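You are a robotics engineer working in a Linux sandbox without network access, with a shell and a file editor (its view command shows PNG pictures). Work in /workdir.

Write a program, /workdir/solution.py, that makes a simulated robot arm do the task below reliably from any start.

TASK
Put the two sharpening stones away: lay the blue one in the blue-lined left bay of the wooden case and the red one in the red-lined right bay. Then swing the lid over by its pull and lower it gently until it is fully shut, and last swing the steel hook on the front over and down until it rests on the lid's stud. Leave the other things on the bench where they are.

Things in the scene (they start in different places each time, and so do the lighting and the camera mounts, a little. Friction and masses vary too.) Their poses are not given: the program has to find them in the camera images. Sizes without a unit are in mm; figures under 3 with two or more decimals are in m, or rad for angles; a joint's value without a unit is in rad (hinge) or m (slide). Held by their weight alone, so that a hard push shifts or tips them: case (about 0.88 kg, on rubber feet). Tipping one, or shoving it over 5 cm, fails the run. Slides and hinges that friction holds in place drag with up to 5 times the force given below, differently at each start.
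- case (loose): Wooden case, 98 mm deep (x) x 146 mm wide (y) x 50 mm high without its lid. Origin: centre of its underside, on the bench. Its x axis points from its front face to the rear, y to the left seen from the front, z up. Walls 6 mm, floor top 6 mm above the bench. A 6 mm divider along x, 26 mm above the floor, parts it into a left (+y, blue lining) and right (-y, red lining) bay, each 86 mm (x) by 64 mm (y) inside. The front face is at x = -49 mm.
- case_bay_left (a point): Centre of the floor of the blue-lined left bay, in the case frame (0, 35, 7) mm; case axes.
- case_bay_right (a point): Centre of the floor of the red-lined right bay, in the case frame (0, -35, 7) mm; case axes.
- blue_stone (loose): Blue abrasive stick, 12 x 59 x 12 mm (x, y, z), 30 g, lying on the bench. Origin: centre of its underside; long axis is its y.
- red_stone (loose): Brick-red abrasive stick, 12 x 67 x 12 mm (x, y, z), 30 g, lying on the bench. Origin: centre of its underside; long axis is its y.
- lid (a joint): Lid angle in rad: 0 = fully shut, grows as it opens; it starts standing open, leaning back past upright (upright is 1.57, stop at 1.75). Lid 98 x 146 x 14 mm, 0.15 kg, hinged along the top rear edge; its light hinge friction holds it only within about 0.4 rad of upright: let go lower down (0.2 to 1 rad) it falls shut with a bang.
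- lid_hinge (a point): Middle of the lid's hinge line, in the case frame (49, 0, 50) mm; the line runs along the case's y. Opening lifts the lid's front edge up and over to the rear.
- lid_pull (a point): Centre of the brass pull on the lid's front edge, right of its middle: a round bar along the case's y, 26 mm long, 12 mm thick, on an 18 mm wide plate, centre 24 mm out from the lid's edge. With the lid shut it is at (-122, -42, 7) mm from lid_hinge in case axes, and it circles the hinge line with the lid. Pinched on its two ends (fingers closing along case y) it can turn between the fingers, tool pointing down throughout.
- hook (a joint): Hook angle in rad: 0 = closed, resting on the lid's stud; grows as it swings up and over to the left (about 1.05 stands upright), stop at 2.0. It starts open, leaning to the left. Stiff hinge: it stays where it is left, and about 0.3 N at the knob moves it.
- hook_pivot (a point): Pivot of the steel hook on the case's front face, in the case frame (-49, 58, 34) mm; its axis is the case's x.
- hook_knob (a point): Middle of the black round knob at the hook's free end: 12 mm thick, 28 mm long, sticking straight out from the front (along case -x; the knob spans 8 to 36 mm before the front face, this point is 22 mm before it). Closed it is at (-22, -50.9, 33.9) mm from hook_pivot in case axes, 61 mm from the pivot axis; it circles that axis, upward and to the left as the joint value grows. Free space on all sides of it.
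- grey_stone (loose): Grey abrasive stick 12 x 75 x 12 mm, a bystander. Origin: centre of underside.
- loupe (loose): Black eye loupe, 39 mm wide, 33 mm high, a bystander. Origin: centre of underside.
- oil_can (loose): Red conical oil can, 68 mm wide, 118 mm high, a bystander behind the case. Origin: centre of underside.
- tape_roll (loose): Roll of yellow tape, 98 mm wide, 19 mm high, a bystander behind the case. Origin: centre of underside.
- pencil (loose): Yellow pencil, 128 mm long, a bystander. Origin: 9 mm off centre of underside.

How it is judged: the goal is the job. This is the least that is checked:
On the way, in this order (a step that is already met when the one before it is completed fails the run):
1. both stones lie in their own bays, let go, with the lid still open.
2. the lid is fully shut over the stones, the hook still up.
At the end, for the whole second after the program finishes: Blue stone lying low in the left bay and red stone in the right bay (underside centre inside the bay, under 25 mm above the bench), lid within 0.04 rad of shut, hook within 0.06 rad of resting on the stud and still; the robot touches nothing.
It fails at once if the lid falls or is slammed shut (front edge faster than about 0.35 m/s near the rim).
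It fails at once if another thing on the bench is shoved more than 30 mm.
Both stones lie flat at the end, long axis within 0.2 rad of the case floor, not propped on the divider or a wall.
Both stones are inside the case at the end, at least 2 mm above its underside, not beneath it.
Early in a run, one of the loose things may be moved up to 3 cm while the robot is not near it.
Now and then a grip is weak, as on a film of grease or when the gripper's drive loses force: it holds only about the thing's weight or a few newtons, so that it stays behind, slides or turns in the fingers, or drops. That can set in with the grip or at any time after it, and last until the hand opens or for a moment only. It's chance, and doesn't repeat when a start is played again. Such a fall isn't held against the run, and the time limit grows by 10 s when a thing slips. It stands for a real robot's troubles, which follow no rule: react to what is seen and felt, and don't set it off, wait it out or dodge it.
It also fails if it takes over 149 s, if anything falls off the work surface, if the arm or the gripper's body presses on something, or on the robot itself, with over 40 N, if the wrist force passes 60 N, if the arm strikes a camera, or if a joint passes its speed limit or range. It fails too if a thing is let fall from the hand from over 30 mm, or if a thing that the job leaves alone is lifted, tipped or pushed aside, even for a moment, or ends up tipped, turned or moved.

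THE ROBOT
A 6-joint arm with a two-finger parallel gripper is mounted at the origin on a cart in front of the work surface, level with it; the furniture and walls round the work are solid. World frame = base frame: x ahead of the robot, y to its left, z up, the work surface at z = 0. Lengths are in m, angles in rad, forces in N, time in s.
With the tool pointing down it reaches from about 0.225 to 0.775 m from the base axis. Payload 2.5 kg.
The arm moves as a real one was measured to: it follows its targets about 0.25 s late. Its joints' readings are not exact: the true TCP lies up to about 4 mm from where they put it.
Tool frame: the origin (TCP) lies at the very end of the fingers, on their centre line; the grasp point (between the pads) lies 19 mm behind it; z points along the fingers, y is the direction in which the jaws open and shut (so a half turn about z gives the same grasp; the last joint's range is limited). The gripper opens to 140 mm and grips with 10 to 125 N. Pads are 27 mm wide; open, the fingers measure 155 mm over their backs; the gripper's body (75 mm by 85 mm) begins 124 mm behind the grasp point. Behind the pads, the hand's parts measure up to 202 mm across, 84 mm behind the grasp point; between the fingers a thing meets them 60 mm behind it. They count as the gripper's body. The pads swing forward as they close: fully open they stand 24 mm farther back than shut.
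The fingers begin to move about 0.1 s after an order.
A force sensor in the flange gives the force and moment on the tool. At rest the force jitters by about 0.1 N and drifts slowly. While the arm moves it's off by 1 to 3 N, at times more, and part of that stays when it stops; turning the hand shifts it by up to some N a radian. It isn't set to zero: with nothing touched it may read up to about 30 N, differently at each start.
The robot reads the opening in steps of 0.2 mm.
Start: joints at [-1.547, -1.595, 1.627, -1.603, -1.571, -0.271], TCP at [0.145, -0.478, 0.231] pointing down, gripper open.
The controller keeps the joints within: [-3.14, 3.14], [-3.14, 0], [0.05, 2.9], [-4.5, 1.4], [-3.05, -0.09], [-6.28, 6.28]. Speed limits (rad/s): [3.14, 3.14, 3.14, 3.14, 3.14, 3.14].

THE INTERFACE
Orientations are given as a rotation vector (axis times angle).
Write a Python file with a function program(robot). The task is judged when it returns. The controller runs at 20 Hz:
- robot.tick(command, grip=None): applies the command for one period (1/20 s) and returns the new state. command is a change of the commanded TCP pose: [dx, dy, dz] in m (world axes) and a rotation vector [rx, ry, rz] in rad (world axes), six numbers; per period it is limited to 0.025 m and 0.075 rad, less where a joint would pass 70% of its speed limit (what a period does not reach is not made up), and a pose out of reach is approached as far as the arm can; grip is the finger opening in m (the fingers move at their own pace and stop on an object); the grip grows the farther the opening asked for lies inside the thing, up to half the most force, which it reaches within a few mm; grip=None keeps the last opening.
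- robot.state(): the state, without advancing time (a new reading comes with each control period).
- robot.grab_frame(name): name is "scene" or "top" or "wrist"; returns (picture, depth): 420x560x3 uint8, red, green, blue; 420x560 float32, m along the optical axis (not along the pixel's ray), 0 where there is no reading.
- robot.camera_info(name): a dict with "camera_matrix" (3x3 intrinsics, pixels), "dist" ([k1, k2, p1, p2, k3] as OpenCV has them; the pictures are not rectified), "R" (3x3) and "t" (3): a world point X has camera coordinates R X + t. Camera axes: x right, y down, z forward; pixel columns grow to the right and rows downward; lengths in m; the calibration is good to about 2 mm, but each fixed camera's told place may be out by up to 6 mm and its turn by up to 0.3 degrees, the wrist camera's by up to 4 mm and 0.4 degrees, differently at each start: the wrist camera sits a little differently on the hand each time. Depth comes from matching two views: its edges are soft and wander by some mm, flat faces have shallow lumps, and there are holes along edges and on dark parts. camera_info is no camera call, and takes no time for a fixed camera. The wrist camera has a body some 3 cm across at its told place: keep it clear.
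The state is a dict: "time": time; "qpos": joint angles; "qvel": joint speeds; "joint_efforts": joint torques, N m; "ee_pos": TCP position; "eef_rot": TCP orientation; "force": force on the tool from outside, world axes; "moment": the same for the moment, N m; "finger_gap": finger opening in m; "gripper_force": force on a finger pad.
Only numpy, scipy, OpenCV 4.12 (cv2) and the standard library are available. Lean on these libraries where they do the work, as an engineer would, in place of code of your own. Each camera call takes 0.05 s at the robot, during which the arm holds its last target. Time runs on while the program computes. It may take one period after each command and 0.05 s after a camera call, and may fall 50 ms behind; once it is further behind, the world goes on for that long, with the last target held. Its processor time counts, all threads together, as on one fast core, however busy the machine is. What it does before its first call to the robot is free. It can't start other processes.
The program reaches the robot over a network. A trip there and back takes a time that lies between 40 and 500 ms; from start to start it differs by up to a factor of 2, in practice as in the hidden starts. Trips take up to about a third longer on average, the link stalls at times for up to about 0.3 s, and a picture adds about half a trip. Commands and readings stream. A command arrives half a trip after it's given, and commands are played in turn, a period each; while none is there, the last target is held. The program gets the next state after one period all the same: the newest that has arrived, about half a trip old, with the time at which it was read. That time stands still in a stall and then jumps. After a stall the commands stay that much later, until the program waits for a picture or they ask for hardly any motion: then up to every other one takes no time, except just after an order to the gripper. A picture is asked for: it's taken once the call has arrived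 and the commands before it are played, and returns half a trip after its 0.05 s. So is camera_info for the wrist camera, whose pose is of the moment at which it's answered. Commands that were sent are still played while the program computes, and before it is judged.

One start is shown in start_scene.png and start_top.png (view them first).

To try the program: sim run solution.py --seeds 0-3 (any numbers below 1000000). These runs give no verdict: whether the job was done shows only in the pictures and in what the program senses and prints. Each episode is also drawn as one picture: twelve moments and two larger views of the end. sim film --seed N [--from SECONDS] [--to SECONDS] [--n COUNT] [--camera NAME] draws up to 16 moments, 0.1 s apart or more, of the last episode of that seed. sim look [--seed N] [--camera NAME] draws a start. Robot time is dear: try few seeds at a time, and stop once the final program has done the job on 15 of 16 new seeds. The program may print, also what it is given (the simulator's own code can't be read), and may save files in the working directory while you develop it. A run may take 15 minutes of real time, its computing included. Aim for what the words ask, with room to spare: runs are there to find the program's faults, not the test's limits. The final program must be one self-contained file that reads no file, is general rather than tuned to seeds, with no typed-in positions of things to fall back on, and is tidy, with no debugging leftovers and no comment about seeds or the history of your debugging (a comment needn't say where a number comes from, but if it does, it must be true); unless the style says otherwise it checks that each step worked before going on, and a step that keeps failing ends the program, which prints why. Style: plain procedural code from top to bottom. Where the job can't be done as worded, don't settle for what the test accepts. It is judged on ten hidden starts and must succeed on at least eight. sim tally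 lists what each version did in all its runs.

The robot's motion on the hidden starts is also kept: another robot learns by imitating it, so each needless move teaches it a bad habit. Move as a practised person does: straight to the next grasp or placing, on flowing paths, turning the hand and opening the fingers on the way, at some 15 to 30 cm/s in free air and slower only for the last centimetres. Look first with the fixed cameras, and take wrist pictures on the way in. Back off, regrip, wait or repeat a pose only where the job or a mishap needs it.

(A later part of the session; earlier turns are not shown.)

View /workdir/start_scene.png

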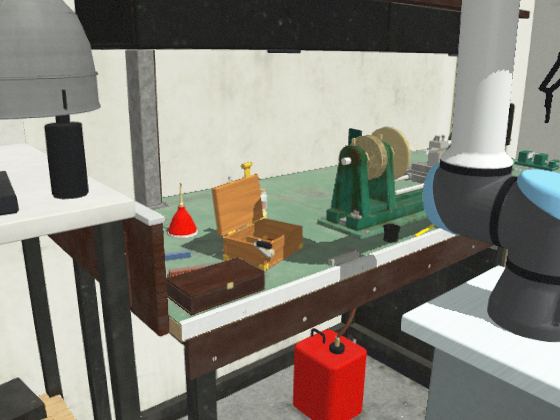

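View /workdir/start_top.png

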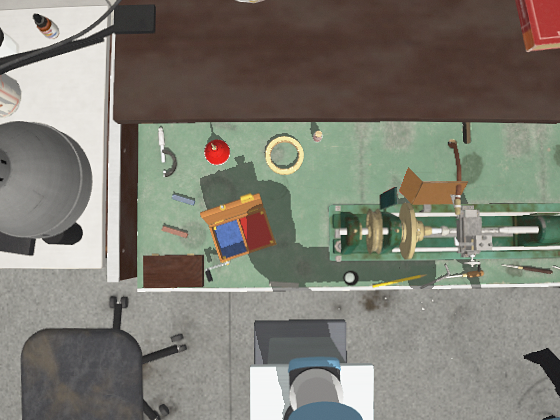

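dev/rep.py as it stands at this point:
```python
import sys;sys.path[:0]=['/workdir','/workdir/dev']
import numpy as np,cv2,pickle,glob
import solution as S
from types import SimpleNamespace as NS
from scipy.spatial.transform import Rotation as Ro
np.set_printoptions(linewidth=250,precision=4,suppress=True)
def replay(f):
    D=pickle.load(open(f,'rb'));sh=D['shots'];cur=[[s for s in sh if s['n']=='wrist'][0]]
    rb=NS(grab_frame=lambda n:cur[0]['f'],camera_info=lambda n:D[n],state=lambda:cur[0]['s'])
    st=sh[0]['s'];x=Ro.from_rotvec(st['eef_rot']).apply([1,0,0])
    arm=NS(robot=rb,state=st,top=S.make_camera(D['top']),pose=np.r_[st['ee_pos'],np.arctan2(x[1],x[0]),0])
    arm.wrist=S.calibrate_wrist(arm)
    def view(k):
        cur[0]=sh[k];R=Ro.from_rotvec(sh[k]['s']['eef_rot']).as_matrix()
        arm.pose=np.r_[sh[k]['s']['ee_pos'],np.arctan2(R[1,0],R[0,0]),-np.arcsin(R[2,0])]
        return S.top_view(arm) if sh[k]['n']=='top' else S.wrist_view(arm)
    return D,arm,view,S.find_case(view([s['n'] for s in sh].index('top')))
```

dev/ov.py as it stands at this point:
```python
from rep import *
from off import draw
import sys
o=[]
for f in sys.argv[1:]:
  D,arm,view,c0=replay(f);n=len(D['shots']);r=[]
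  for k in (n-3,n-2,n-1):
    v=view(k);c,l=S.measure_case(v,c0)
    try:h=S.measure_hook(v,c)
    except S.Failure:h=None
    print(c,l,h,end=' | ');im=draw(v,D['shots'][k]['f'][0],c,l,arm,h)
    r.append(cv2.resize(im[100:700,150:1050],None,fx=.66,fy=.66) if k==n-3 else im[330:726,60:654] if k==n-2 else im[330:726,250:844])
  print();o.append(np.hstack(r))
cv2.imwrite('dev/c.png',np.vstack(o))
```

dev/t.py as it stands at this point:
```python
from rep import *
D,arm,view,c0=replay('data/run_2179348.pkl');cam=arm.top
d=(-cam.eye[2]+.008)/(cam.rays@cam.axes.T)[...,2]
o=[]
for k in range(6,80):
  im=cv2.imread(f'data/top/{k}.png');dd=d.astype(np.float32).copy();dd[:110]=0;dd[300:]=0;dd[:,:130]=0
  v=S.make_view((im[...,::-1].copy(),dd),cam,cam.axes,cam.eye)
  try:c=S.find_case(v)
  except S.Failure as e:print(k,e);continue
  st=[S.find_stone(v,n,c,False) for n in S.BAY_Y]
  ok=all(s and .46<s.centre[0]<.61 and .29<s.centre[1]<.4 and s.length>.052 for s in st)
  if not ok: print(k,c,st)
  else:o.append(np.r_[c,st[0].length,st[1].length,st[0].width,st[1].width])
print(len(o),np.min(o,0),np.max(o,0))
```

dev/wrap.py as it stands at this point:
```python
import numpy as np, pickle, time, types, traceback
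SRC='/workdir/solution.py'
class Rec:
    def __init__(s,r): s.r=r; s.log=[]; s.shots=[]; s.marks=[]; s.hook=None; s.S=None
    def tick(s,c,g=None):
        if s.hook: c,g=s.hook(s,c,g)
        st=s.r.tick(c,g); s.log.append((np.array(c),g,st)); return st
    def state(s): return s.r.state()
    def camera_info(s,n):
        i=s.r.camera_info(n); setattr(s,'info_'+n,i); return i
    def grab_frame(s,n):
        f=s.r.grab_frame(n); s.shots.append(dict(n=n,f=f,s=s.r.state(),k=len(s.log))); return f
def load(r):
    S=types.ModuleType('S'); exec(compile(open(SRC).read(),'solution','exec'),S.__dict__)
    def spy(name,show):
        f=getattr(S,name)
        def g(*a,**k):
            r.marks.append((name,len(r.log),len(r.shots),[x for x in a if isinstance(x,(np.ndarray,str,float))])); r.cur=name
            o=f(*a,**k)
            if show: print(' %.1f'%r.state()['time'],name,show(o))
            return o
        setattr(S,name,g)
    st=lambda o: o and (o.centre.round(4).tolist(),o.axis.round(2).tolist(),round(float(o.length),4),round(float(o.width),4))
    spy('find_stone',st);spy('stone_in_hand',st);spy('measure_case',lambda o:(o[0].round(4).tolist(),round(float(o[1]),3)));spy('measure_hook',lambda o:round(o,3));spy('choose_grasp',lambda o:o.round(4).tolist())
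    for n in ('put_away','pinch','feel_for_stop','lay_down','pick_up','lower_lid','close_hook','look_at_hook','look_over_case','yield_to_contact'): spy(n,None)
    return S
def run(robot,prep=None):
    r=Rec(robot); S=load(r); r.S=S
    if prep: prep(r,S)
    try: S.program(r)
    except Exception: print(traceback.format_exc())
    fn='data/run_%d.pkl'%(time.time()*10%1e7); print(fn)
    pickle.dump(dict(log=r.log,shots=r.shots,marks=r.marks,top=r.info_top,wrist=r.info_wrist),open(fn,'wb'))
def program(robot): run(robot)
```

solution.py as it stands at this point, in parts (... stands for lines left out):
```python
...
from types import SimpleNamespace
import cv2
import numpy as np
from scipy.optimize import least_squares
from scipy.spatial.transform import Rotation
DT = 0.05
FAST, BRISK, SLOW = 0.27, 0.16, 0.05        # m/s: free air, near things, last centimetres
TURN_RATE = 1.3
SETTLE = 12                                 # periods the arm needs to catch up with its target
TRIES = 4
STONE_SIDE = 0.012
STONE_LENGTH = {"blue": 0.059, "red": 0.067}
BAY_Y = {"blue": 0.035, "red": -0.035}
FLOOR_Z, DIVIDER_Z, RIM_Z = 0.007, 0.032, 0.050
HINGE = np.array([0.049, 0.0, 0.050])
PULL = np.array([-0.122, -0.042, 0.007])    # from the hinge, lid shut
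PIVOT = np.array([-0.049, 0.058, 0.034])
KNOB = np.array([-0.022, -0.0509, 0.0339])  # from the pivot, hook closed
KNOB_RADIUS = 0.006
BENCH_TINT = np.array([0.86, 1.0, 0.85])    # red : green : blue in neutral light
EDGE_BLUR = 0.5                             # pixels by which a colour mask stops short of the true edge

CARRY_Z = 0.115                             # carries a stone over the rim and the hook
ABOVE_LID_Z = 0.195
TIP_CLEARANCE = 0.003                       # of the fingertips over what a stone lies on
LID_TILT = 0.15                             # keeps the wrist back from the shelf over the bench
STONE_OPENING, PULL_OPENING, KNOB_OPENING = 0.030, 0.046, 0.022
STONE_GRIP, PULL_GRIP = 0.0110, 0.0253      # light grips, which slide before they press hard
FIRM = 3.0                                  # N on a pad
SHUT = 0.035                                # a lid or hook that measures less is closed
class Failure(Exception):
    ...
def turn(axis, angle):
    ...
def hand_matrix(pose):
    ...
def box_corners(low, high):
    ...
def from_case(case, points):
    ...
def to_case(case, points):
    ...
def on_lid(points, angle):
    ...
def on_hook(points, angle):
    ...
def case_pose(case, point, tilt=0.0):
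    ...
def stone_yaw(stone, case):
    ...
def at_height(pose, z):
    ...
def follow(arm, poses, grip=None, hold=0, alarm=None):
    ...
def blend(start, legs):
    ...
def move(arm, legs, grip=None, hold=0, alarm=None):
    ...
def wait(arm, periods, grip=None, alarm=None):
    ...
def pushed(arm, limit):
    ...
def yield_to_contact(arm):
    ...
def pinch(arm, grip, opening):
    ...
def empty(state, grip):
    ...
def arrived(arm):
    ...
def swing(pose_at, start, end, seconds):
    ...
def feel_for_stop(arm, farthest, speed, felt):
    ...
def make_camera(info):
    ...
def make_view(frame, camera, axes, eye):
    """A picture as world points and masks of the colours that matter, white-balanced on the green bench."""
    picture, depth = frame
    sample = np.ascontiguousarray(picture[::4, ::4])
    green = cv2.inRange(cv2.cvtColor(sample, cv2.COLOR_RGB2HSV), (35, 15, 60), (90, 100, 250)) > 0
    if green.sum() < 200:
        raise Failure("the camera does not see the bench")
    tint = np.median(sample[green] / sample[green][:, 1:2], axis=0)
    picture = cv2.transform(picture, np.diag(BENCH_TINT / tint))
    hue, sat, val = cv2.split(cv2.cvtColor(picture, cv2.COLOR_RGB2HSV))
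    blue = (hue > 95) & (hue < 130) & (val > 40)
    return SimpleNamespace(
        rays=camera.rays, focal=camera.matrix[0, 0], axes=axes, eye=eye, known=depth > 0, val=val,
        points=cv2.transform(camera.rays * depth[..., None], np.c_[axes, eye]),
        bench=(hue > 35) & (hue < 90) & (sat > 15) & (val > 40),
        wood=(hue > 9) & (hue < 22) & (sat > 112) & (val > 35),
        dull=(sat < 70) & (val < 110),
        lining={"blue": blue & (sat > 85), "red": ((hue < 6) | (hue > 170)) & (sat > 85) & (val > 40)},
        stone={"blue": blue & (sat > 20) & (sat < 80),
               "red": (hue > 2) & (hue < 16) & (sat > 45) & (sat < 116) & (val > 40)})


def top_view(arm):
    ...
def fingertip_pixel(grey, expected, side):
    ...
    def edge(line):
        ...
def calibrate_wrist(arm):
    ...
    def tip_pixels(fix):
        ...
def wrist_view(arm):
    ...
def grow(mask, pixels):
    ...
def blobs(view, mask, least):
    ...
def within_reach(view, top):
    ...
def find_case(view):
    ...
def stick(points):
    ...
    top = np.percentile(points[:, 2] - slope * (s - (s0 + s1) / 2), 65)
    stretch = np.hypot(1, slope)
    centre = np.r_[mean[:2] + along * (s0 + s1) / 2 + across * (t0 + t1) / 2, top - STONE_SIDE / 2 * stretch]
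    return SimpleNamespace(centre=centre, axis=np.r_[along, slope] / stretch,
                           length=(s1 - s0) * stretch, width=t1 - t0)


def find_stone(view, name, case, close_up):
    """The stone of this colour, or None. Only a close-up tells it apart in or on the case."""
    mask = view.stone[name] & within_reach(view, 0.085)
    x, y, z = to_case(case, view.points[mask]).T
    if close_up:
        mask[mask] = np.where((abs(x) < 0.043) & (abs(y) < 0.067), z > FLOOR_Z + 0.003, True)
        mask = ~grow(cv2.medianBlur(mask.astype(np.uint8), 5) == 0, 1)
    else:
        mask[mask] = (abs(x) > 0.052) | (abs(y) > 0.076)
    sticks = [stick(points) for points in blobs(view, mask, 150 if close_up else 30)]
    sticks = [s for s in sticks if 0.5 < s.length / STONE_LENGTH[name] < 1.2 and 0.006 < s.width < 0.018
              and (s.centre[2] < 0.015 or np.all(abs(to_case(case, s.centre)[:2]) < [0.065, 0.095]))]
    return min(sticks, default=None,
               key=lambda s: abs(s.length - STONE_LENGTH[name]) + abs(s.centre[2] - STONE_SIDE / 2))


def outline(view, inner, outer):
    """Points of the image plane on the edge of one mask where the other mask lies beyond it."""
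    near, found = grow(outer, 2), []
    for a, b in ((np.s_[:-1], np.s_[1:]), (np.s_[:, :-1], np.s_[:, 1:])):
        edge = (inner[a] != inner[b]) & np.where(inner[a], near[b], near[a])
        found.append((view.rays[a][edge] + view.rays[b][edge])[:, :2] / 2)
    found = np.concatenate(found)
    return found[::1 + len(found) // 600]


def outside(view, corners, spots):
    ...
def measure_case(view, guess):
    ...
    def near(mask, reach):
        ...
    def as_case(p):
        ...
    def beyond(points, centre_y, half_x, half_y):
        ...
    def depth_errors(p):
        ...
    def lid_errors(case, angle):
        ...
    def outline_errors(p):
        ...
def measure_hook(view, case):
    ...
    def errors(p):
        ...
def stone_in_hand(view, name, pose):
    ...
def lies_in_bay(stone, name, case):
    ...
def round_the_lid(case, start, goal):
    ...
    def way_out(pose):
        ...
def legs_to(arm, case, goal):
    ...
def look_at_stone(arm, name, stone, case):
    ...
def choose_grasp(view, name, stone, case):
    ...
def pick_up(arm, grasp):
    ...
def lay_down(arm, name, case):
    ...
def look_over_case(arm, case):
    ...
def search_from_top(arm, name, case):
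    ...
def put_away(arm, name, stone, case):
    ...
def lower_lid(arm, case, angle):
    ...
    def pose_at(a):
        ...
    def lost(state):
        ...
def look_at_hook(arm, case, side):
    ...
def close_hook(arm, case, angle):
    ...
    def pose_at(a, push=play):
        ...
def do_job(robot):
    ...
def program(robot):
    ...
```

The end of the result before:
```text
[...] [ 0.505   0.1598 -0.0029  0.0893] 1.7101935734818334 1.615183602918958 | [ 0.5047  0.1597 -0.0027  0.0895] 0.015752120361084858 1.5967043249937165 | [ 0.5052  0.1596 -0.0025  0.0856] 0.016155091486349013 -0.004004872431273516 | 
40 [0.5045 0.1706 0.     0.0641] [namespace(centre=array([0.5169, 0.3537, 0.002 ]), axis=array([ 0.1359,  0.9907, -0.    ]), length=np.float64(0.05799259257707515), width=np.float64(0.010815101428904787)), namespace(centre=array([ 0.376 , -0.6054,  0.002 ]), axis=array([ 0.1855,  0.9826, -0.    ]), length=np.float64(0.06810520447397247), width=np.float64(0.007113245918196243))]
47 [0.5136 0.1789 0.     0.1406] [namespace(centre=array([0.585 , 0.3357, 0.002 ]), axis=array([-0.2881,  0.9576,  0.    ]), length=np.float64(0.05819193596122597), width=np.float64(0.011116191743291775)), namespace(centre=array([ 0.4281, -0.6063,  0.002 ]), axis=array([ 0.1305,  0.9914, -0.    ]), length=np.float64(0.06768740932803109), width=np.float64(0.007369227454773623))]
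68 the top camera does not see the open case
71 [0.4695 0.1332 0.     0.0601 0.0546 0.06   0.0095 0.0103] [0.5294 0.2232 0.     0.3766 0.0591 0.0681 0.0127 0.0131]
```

```bash
cd /workdir; cat > dev/t2.py <<'E'
from rep import *
D,arm,view,c0=replay('data/run_2179348.pkl');cam=arm.top
d=((-cam.eye[2]+.008)/(cam.rays@cam.axes.T)[...,2]).astype(np.float32)
o=[]
for k in (68,40,47):
  im=cv2.imread(f'data/top/{k}.png');v=S.make_view((im[...,::-1].copy(),d),cam,cam.axes,cam.eye)
  m=np.zeros_like(im);m[v.wood]=(0,160,255);m[v.lining['red']]=(0,0,255);m[v.lining['blue']]=(255,0,0);m[v.stone['red']]=(200,200,255);m[v.stone['blue']]=(255,255,0)
  o.append(cv2.resize(np.hstack([im[150:310,130:],m[150:310,130:]]),None,fx=2.2,fy=2.2,interpolation=0))
  if k==68:print(cv2.cvtColor(im,cv2.COLOR_BGR2HSV)[240,205:290:5].T)
cv2.imwrite('dev/a.png',np.vstack(o))
E
python3 dev/t2.py
```

View /workdir/dev/a.png

```text
[[ 56  14 109 109 109 111 111   3   3   2   3   3  15  57  57  55  55]
 [ 37 123  86  87  84  75  86 157 149 137 149 154 151  38  38  38  35]
 [153 104 104 105 100  92 107 125 125 119 128 142 238 155 155 155 174]]
```

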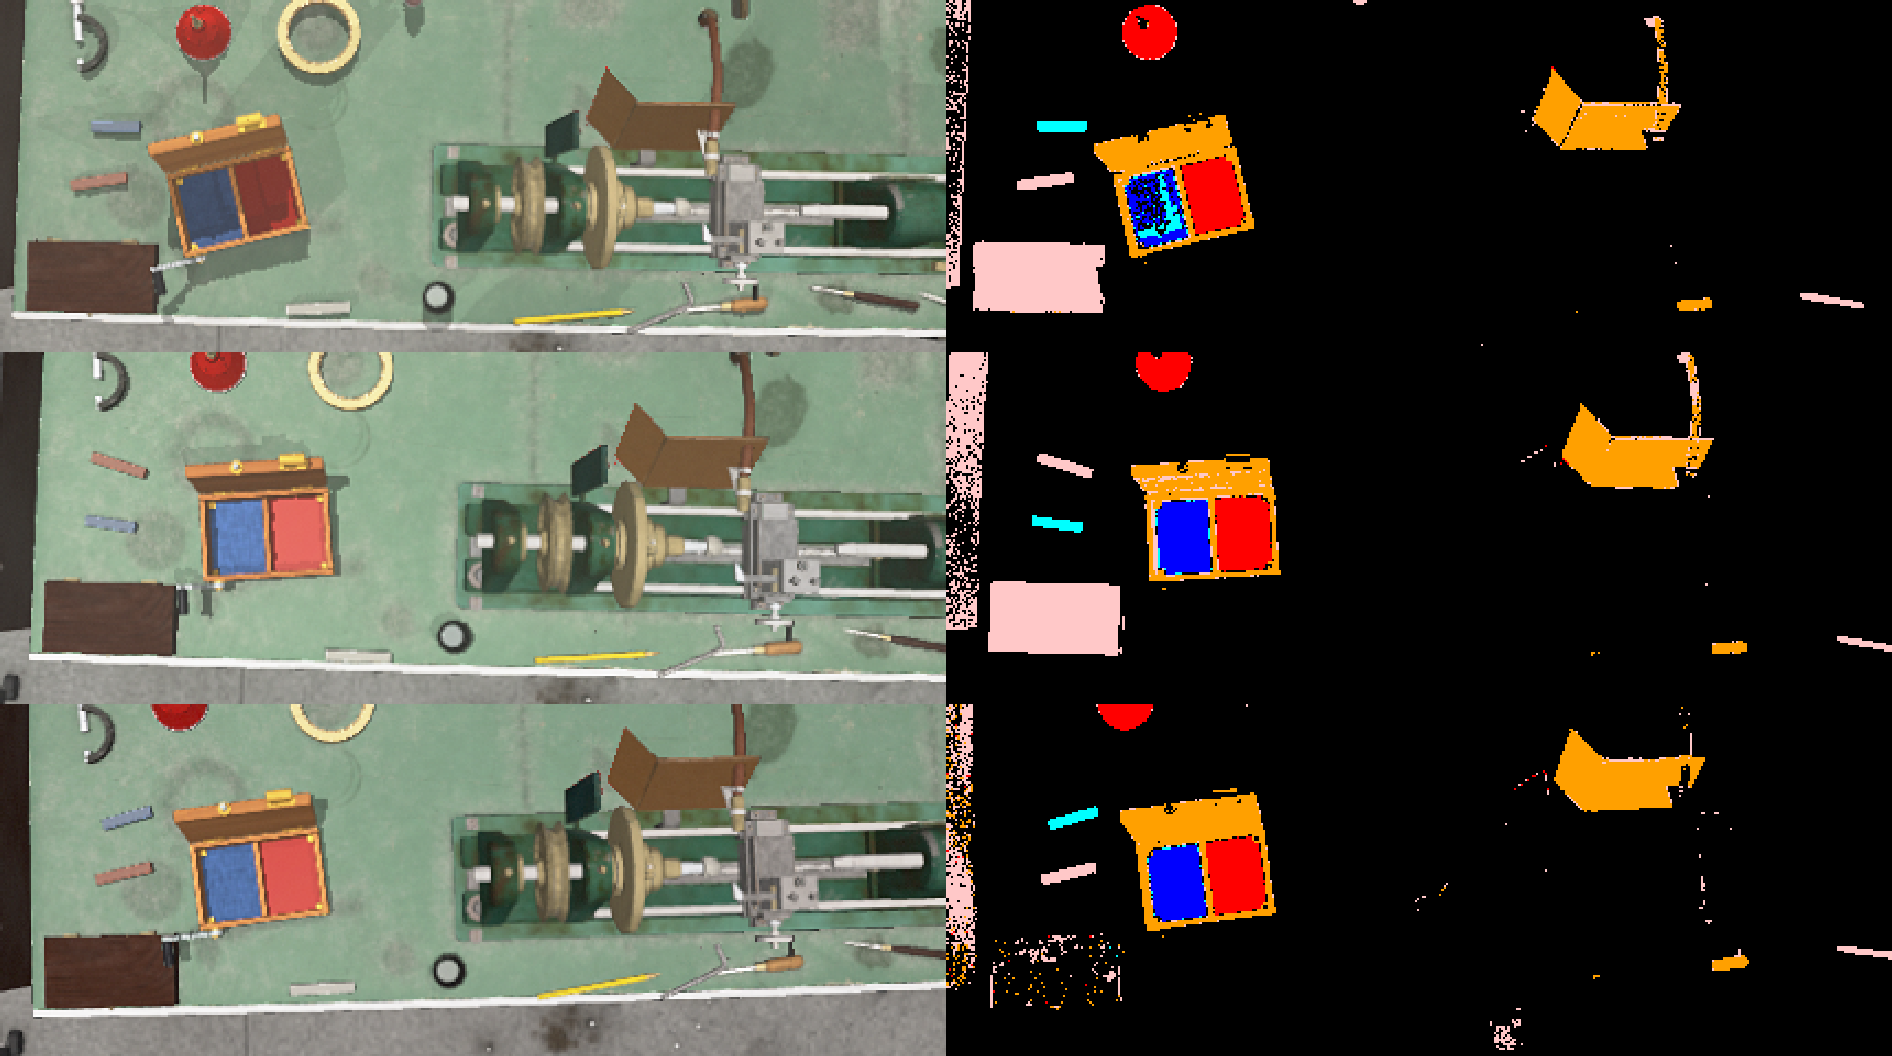

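```bash
cd /workdir; python3 - <<'E'
import cv2,numpy as np,pickle,glob
f=lambda im:np.percentile(im[::4,::4].reshape(-1,3).min(1),1)
print([int(f(cv2.imread(f'data/top/{k}.png'))) for k in range(6,80)])
print([int(f(cv2.imread(f'data/wl/{k}.png'))) for k in range(40)])
for p in glob.glob('data/run*'):print([int(f(s['f'][0])) for s in pickle.load(open(p,'rb'))['shots']])
for k in range(6,80):
  im=cv2.imread(f'data/top/{k}.png');h=cv2.cvtColor(im,cv2.COLOR_BGR2HSV)[200:270,200:290];m=(h[...,0]>100)&(h[...,0]<120)&(h[...,1]>40)
  s=np.median(h[m],0)
  if s[1]<112:print(k,s,f(im))
E
```

```text
[31, 20, 22, 21, 35, 25, 23, 41, 28, 40, 23, 36, 25, 30, 34, 31, 24, 25, 18, 41, 30, 22, 24, 25, 28, 21, 19, 25, 44, 41, 31, 19, 31, 25, 31, 36, 41, 23, 25, 25, 21, 23, 23, 34, 25, 20, 29, 26, 38, 18, 25, 21, 39, 25, 37, 22, 20, 38, 23, 30, 23, 23, 37, 29, 40, 34, 35, 22, 27, 20, 27, 27, 22, 41]
[22, 23, 19, 24, 20, 19, 17, 16, 20, 19, 21, 21, 20, 26, 20, 22, 23, 20, 21, 21, 24, 19, 17, 23, 16, 22, 21, 21, 20, 17, 21, 17, 19, 19, 20, 16, 21, 17, 21, 19]
[24, 26, 36, 34, 23, 37, 31, 35, 32]
[19, 19, 25, 26, 15, 26, 23, 25, 26]
[21, 23, 26, 25, 14, 13, 28, 25, 29, 27]
[22, 29, 29, 29, 24, 31, 28, 31, 28]
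[23, 26, 33, 25, 32, 30, 22, 32, 25, 31, 29]
17 [110. 107. 161.] 36.0
25 [112.  97. 115.] 41.0
34 [112. 100. 182.] 44.0
35 [111. 105. 171.] 41.0
54 [110. 110. 190.] 38.0
60 [112. 103. 121.] 37.0
63 [112. 110. 154.] 38.0
68 [110.  85. 103.] 37.0
70 [111. 108. 136.] 40.0
71 [110. 102. 161.] 34.99000000000001
79 [111. 107. 175.] 41.0
```

```bash
cd /workdir; python3 - <<'E'
s=open('solution.py').read()
def rep(a,b):
    global s
    assert a in s,a
    s=s.replace(a,b)
rep('''that matter, white-balanced on the green bench."""
    picture, depth = frame
''','''that matter, cleared of haze and of the light's tint."""
    picture, depth = frame
    haze = max(np.percentile(picture[::4, ::4].min(2), 1) - BLACK_LEVEL, 0.0)
    picture = cv2.subtract(picture, (haze, haze, haze, 0))
''')
rep("EDGE_BLUR =","BLACK_LEVEL = 22                            # of black things in a clear picture\nEDGE_BLUR =")
rep("# red : green : blue in neutral light","# the bench's red : green : blue in neutral light")
rep('"blue": blue & (sat > 85)','"blue": blue & (sat > 68)')
rep("(sat > 20) & (sat < 80)","(sat > 16) & (sat < 80)")
a=s.index('def find_stone');b=s.index('def outline(')
s=s[:a]+'''def find_stone(view, name, case, close_up):
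    """The stone of this colour near the case, or None. Only a close-up tells it apart in or on the case."""
    def plausible(stone):
        x, y, z = abs(to_case(case, stone.centre))
        return (0.5 < stone.length / STONE_LENGTH[name] < 1.2 and 0.006 < stone.width < 0.018
                and (np.hypot(x, y) < 0.4 and z < 0.016 or x < 0.065 and y < 0.095))

    mask = view.stone[name] & within_reach(view, 0.085)
    x, y, z = to_case(case, view.points[mask]).T
    if close_up:
        mask[mask] = (abs(x) > 0.043) | (abs(y) > 0.067) | (z > FLOOR_Z + 0.003)
        mask = ~grow(cv2.medianBlur(mask.astype(np.uint8), 5) == 0, 1)
    else:
        mask[mask] = (abs(x) > 0.052) | (abs(y) > 0.076)
    stones = filter(plausible, map(stick, blobs(view, mask, 150 if close_up else 30)))
    return min(stones, default=None,
               key=lambda stone: abs(stone.length - STONE_LENGTH[name]) + abs(stone.centre[2] - STONE_SIDE / 2))


'''+s[b:]
open('solution.py','w').write(s)
E
python3 dev/t.py; python3 dev/ov.py data/run_*
cat > dev/inject.py <<'E'
import numpy as np
exec(open('/workdir/dev/wrap.py').read())
PLAN=eval(open('/workdir/dev/plan.txt').read())
def prep(r,S):
    st=dict(n=0,left=0,case=None,count=0,pos=r.state()['ee_pos'].copy(),done=set())
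    f=S.find_case
    def fc(v): st['case']=f(v);return st['case']
    S.find_case=fc
    def hook(r,c,g):
        st['pos']=st['pos']+c[:3]
        if st['left']:
            st['left']-=1
            return c,(st['g']+.012 if st['left'] else st['g'])
        names=[m[0] for m in r.marks]
        for i,(step,n,test,g0) in enumerate(PLAN):
            if i not in st['done'] and r.cur==step and names.count(step)==n and r.state()['gripper_force']>3 and test(*S.to_case(st['case'],st['pos'])):
                st['done'].add(i);st['left']=4;st['g']=g0;print('INJECT',step,n);return c,g0+.012
        return c,g
    r.hook=hook
def program(robot): run(robot,prep)
E
echo "[('lay_down',1,lambda x,y,z:y<0.0,.011),('pinch',5,lambda x,y,z:x<.068,.0253)]" > dev/plan.txt; sed -i "s/('pinch',5,/('lower_lid',1,/" dev/plan.txt;  sed -i "s/'put_away','pinch',/'put_away',/" dev/wrap.py; sim run dev/inject.py --seeds 7
```

```text
14 [0.4947 0.1656 0.     0.3551] [namespace(centre=array([0.4941, 0.3575, 0.002 ]), axis=array([-0.1686,  0.9857, -0.    ]), length=np.float64(0.0588870290984997), width=np.float64(0.012674197482070035)), namespace(centre=array([0.3813, 0.2887, 0.002 ]), axis=array([-0.9977, -0.0679,  0.    ]), length=np.float64(0.06496994422890853), width=np.float64(0.00760107299859678))]
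56 [0.5021 0.1555 0.     0.3178] [namespace(centre=array([0.5725, 0.357 , 0.002 ]), axis=array([ 0.0822,  0.9966, -0.    ]), length=np.float64(0.05771105726852406), width=np.float64(0.011470981330583259)), namespace(centre=array([0.3945, 0.3025, 0.002 ]), axis=array([-0.9954, -0.0954,  0.    ]), length=np.float64(0.06466138071188997), width=np.float64(0.016853839461021265))]
64 [0.4945 0.1597 0.     0.1675] [namespace(centre=array([0.4988, 0.3234, 0.002 ]), axis=array([-0.0829,  0.9966,  0.    ]), length=np.float64(0.05499133767543423), width=np.float64(0.011006364226763928)), namespace(centre=array([0.3889, 0.2815, 0.002 ]), axis=array([-0.9937,  0.1118,  0.    ]), length=np.float64(0.06825695563617043), width=np.float64(0.015580358716648104))]
71 [0.4697 0.1331 0.     0.0588 0.055  0.06   0.0102 0.0104] [0.5295 0.2231 0.     0.3751 0.0597 0.0681 0.0129 0.0132]
[ 0.4956  0.1449 -0.001   0.0693] 1.7226697543628449 1.7317469962828171 | [ 0.4951  0.1464 -0.0011  0.0607] 0.012721855258446203 1.7085443321105478 | [ 0.4957  0.1449 -0.0006  0.0533] 0.012649571886371232 8.460917177984572e-05 | 
[ 0.4919  0.1863 -0.0009  0.3477] 1.7283009842780928 1.7405199612500175 | [ 0.4914  0.1867 -0.0007  0.3419] 0.010874086501146848 1.7578648720296461 | [ 0.4922  0.186  -0.0008  0.3406] 0.012092249581849108 -0.0034194929723436324 | 
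[ 0.5197  0.1639 -0.0012  0.1514] 1.690231340720123 1.56377015036134 | [ 0.5193  0.164  -0.0013  0.1494] 0.01381892849373563 1.5465548228402388 | [ 0.5197  0.1638 -0.0011  0.151 ] 0.013231951703208704 0.010527640095495434 | 
[ 0.4792  0.1432 -0.0013  0.2404] 1.7441713993847203 1.5552921939180018 | [ 0.4787  0.1434 -0.0013  0.2375] 0.011403412024360522 1.5587864103986193 | [ 0.4791  0.1433 -0.0011  0.2338] 0.011163294158350509 -0.012169736884458235 | 
[ 0.505   0.1601 -0.0029  0.0909] 1.7095699240123652 1.6087338861132396 | [ 0.5045  0.1596 -0.0027  0.0882] 0.015225742590430047 1.5975329585313345 | [ 0.5052  0.1596 -0.0025  0.0854] 0.017599100802050693 -0.005387302416189754 | 
seed 7: ran (59.54 s, 1.1 s of it while the program computed)
  peaks (forces smoothed over 0.04 s; joint_speed as a share of its limit): {'wrist_N': 16.61, 'joint_speed': 0.41}
  printed:
     2.4 find_stone ([0.5793, 0.3412, 0.0065], [-0.24, 0.97, 0.07], 0.0569, 0.0114)
     2.4 find_stone ([0.5022, 0.3557, 0.0068], [0.15, 0.99, -0.03], 0.0669, 0.0116)
     8.0 find_stone ([0.5242, 0.362, 0.0052], [0.11, 0.99, 0.01], 0.0621, 0.0097)
     8.0 choose_grasp [0.5242, 0.362, 0.0022, -1.6783, 0.0]
    INJECT lay_down 1
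     13.5 measure_case ([0.4948, 0.1828, -0.001, 0.1336], 1.659)
    the red stone slipped out of the fingers
     15.2 find_stone ([0.4899, 0.2176, 0.024], [-0.54, 0.75, -0.38], 0.0622, 0.0082)
     18.4 find_stone ([0.4897, 0.2176, 0.0243], [-0.54, 0.75, -0.38], 0.0624, 0.0095)
     18.4 choose_grasp [0.4784, 0.2231, 0.0168, -0.9424, 0.0]
     24.1 measure_case ([0.4948, 0.1829, -0.0009, 0.1316], 1.661)
     24.1 stone_in_hand ([-0.0109, -0.0015, 0.0071], [-0.9, -0.12, 0.41], 0.0616, 0.009)
     29.2 find_stone ([0.5789, 0.3402, 0.0052], [-0.22, 0.98, 0.01], 0.0556, 0.0098)
     29.2 choose_grasp [0.5789, 0.3402, 0.0022, -1.3521, 0.0]
     34.8 measure_case ([0.4946, 0.183, -0.001, 0.1319], 1.658)
     34.8 stone_in_hand ([-0.0002, -0.0, 0.0025], [-0.99, -0.14, -0.0], 0.0546, 0.0092)
     39.2 measure_case ([0.4951, 0.1829, -0.0009, 0.1352], 1.666)
     39.2 find_stone ([0.4911, 0.2171, 0.012], [-0.99, -0.14, 0.01], 0.0554, 0.0101)
     39.2 find_stone ([0.4965, 0.1473, 0.0122], [-0.99, -0.14, -0.01], 0.0622, 0.0087)
    INJECT lower_lid 1
     50.5 measure_case ([0.4951, 0.1837, -0.0009, 0.1359], 0.011)
     50.5 measure_hook 1.795
     58.0 measure_case ([0.4956, 0.183, -0.0007, 0.1324], 0.011)
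     58.0 measure_hook -0.003
    done: stones in their bays, lid shut, hook closed
    data/run_2197074.pkl
seed 7 drawn, picture: /workdir/pics/film_10_7.png
1 run
```

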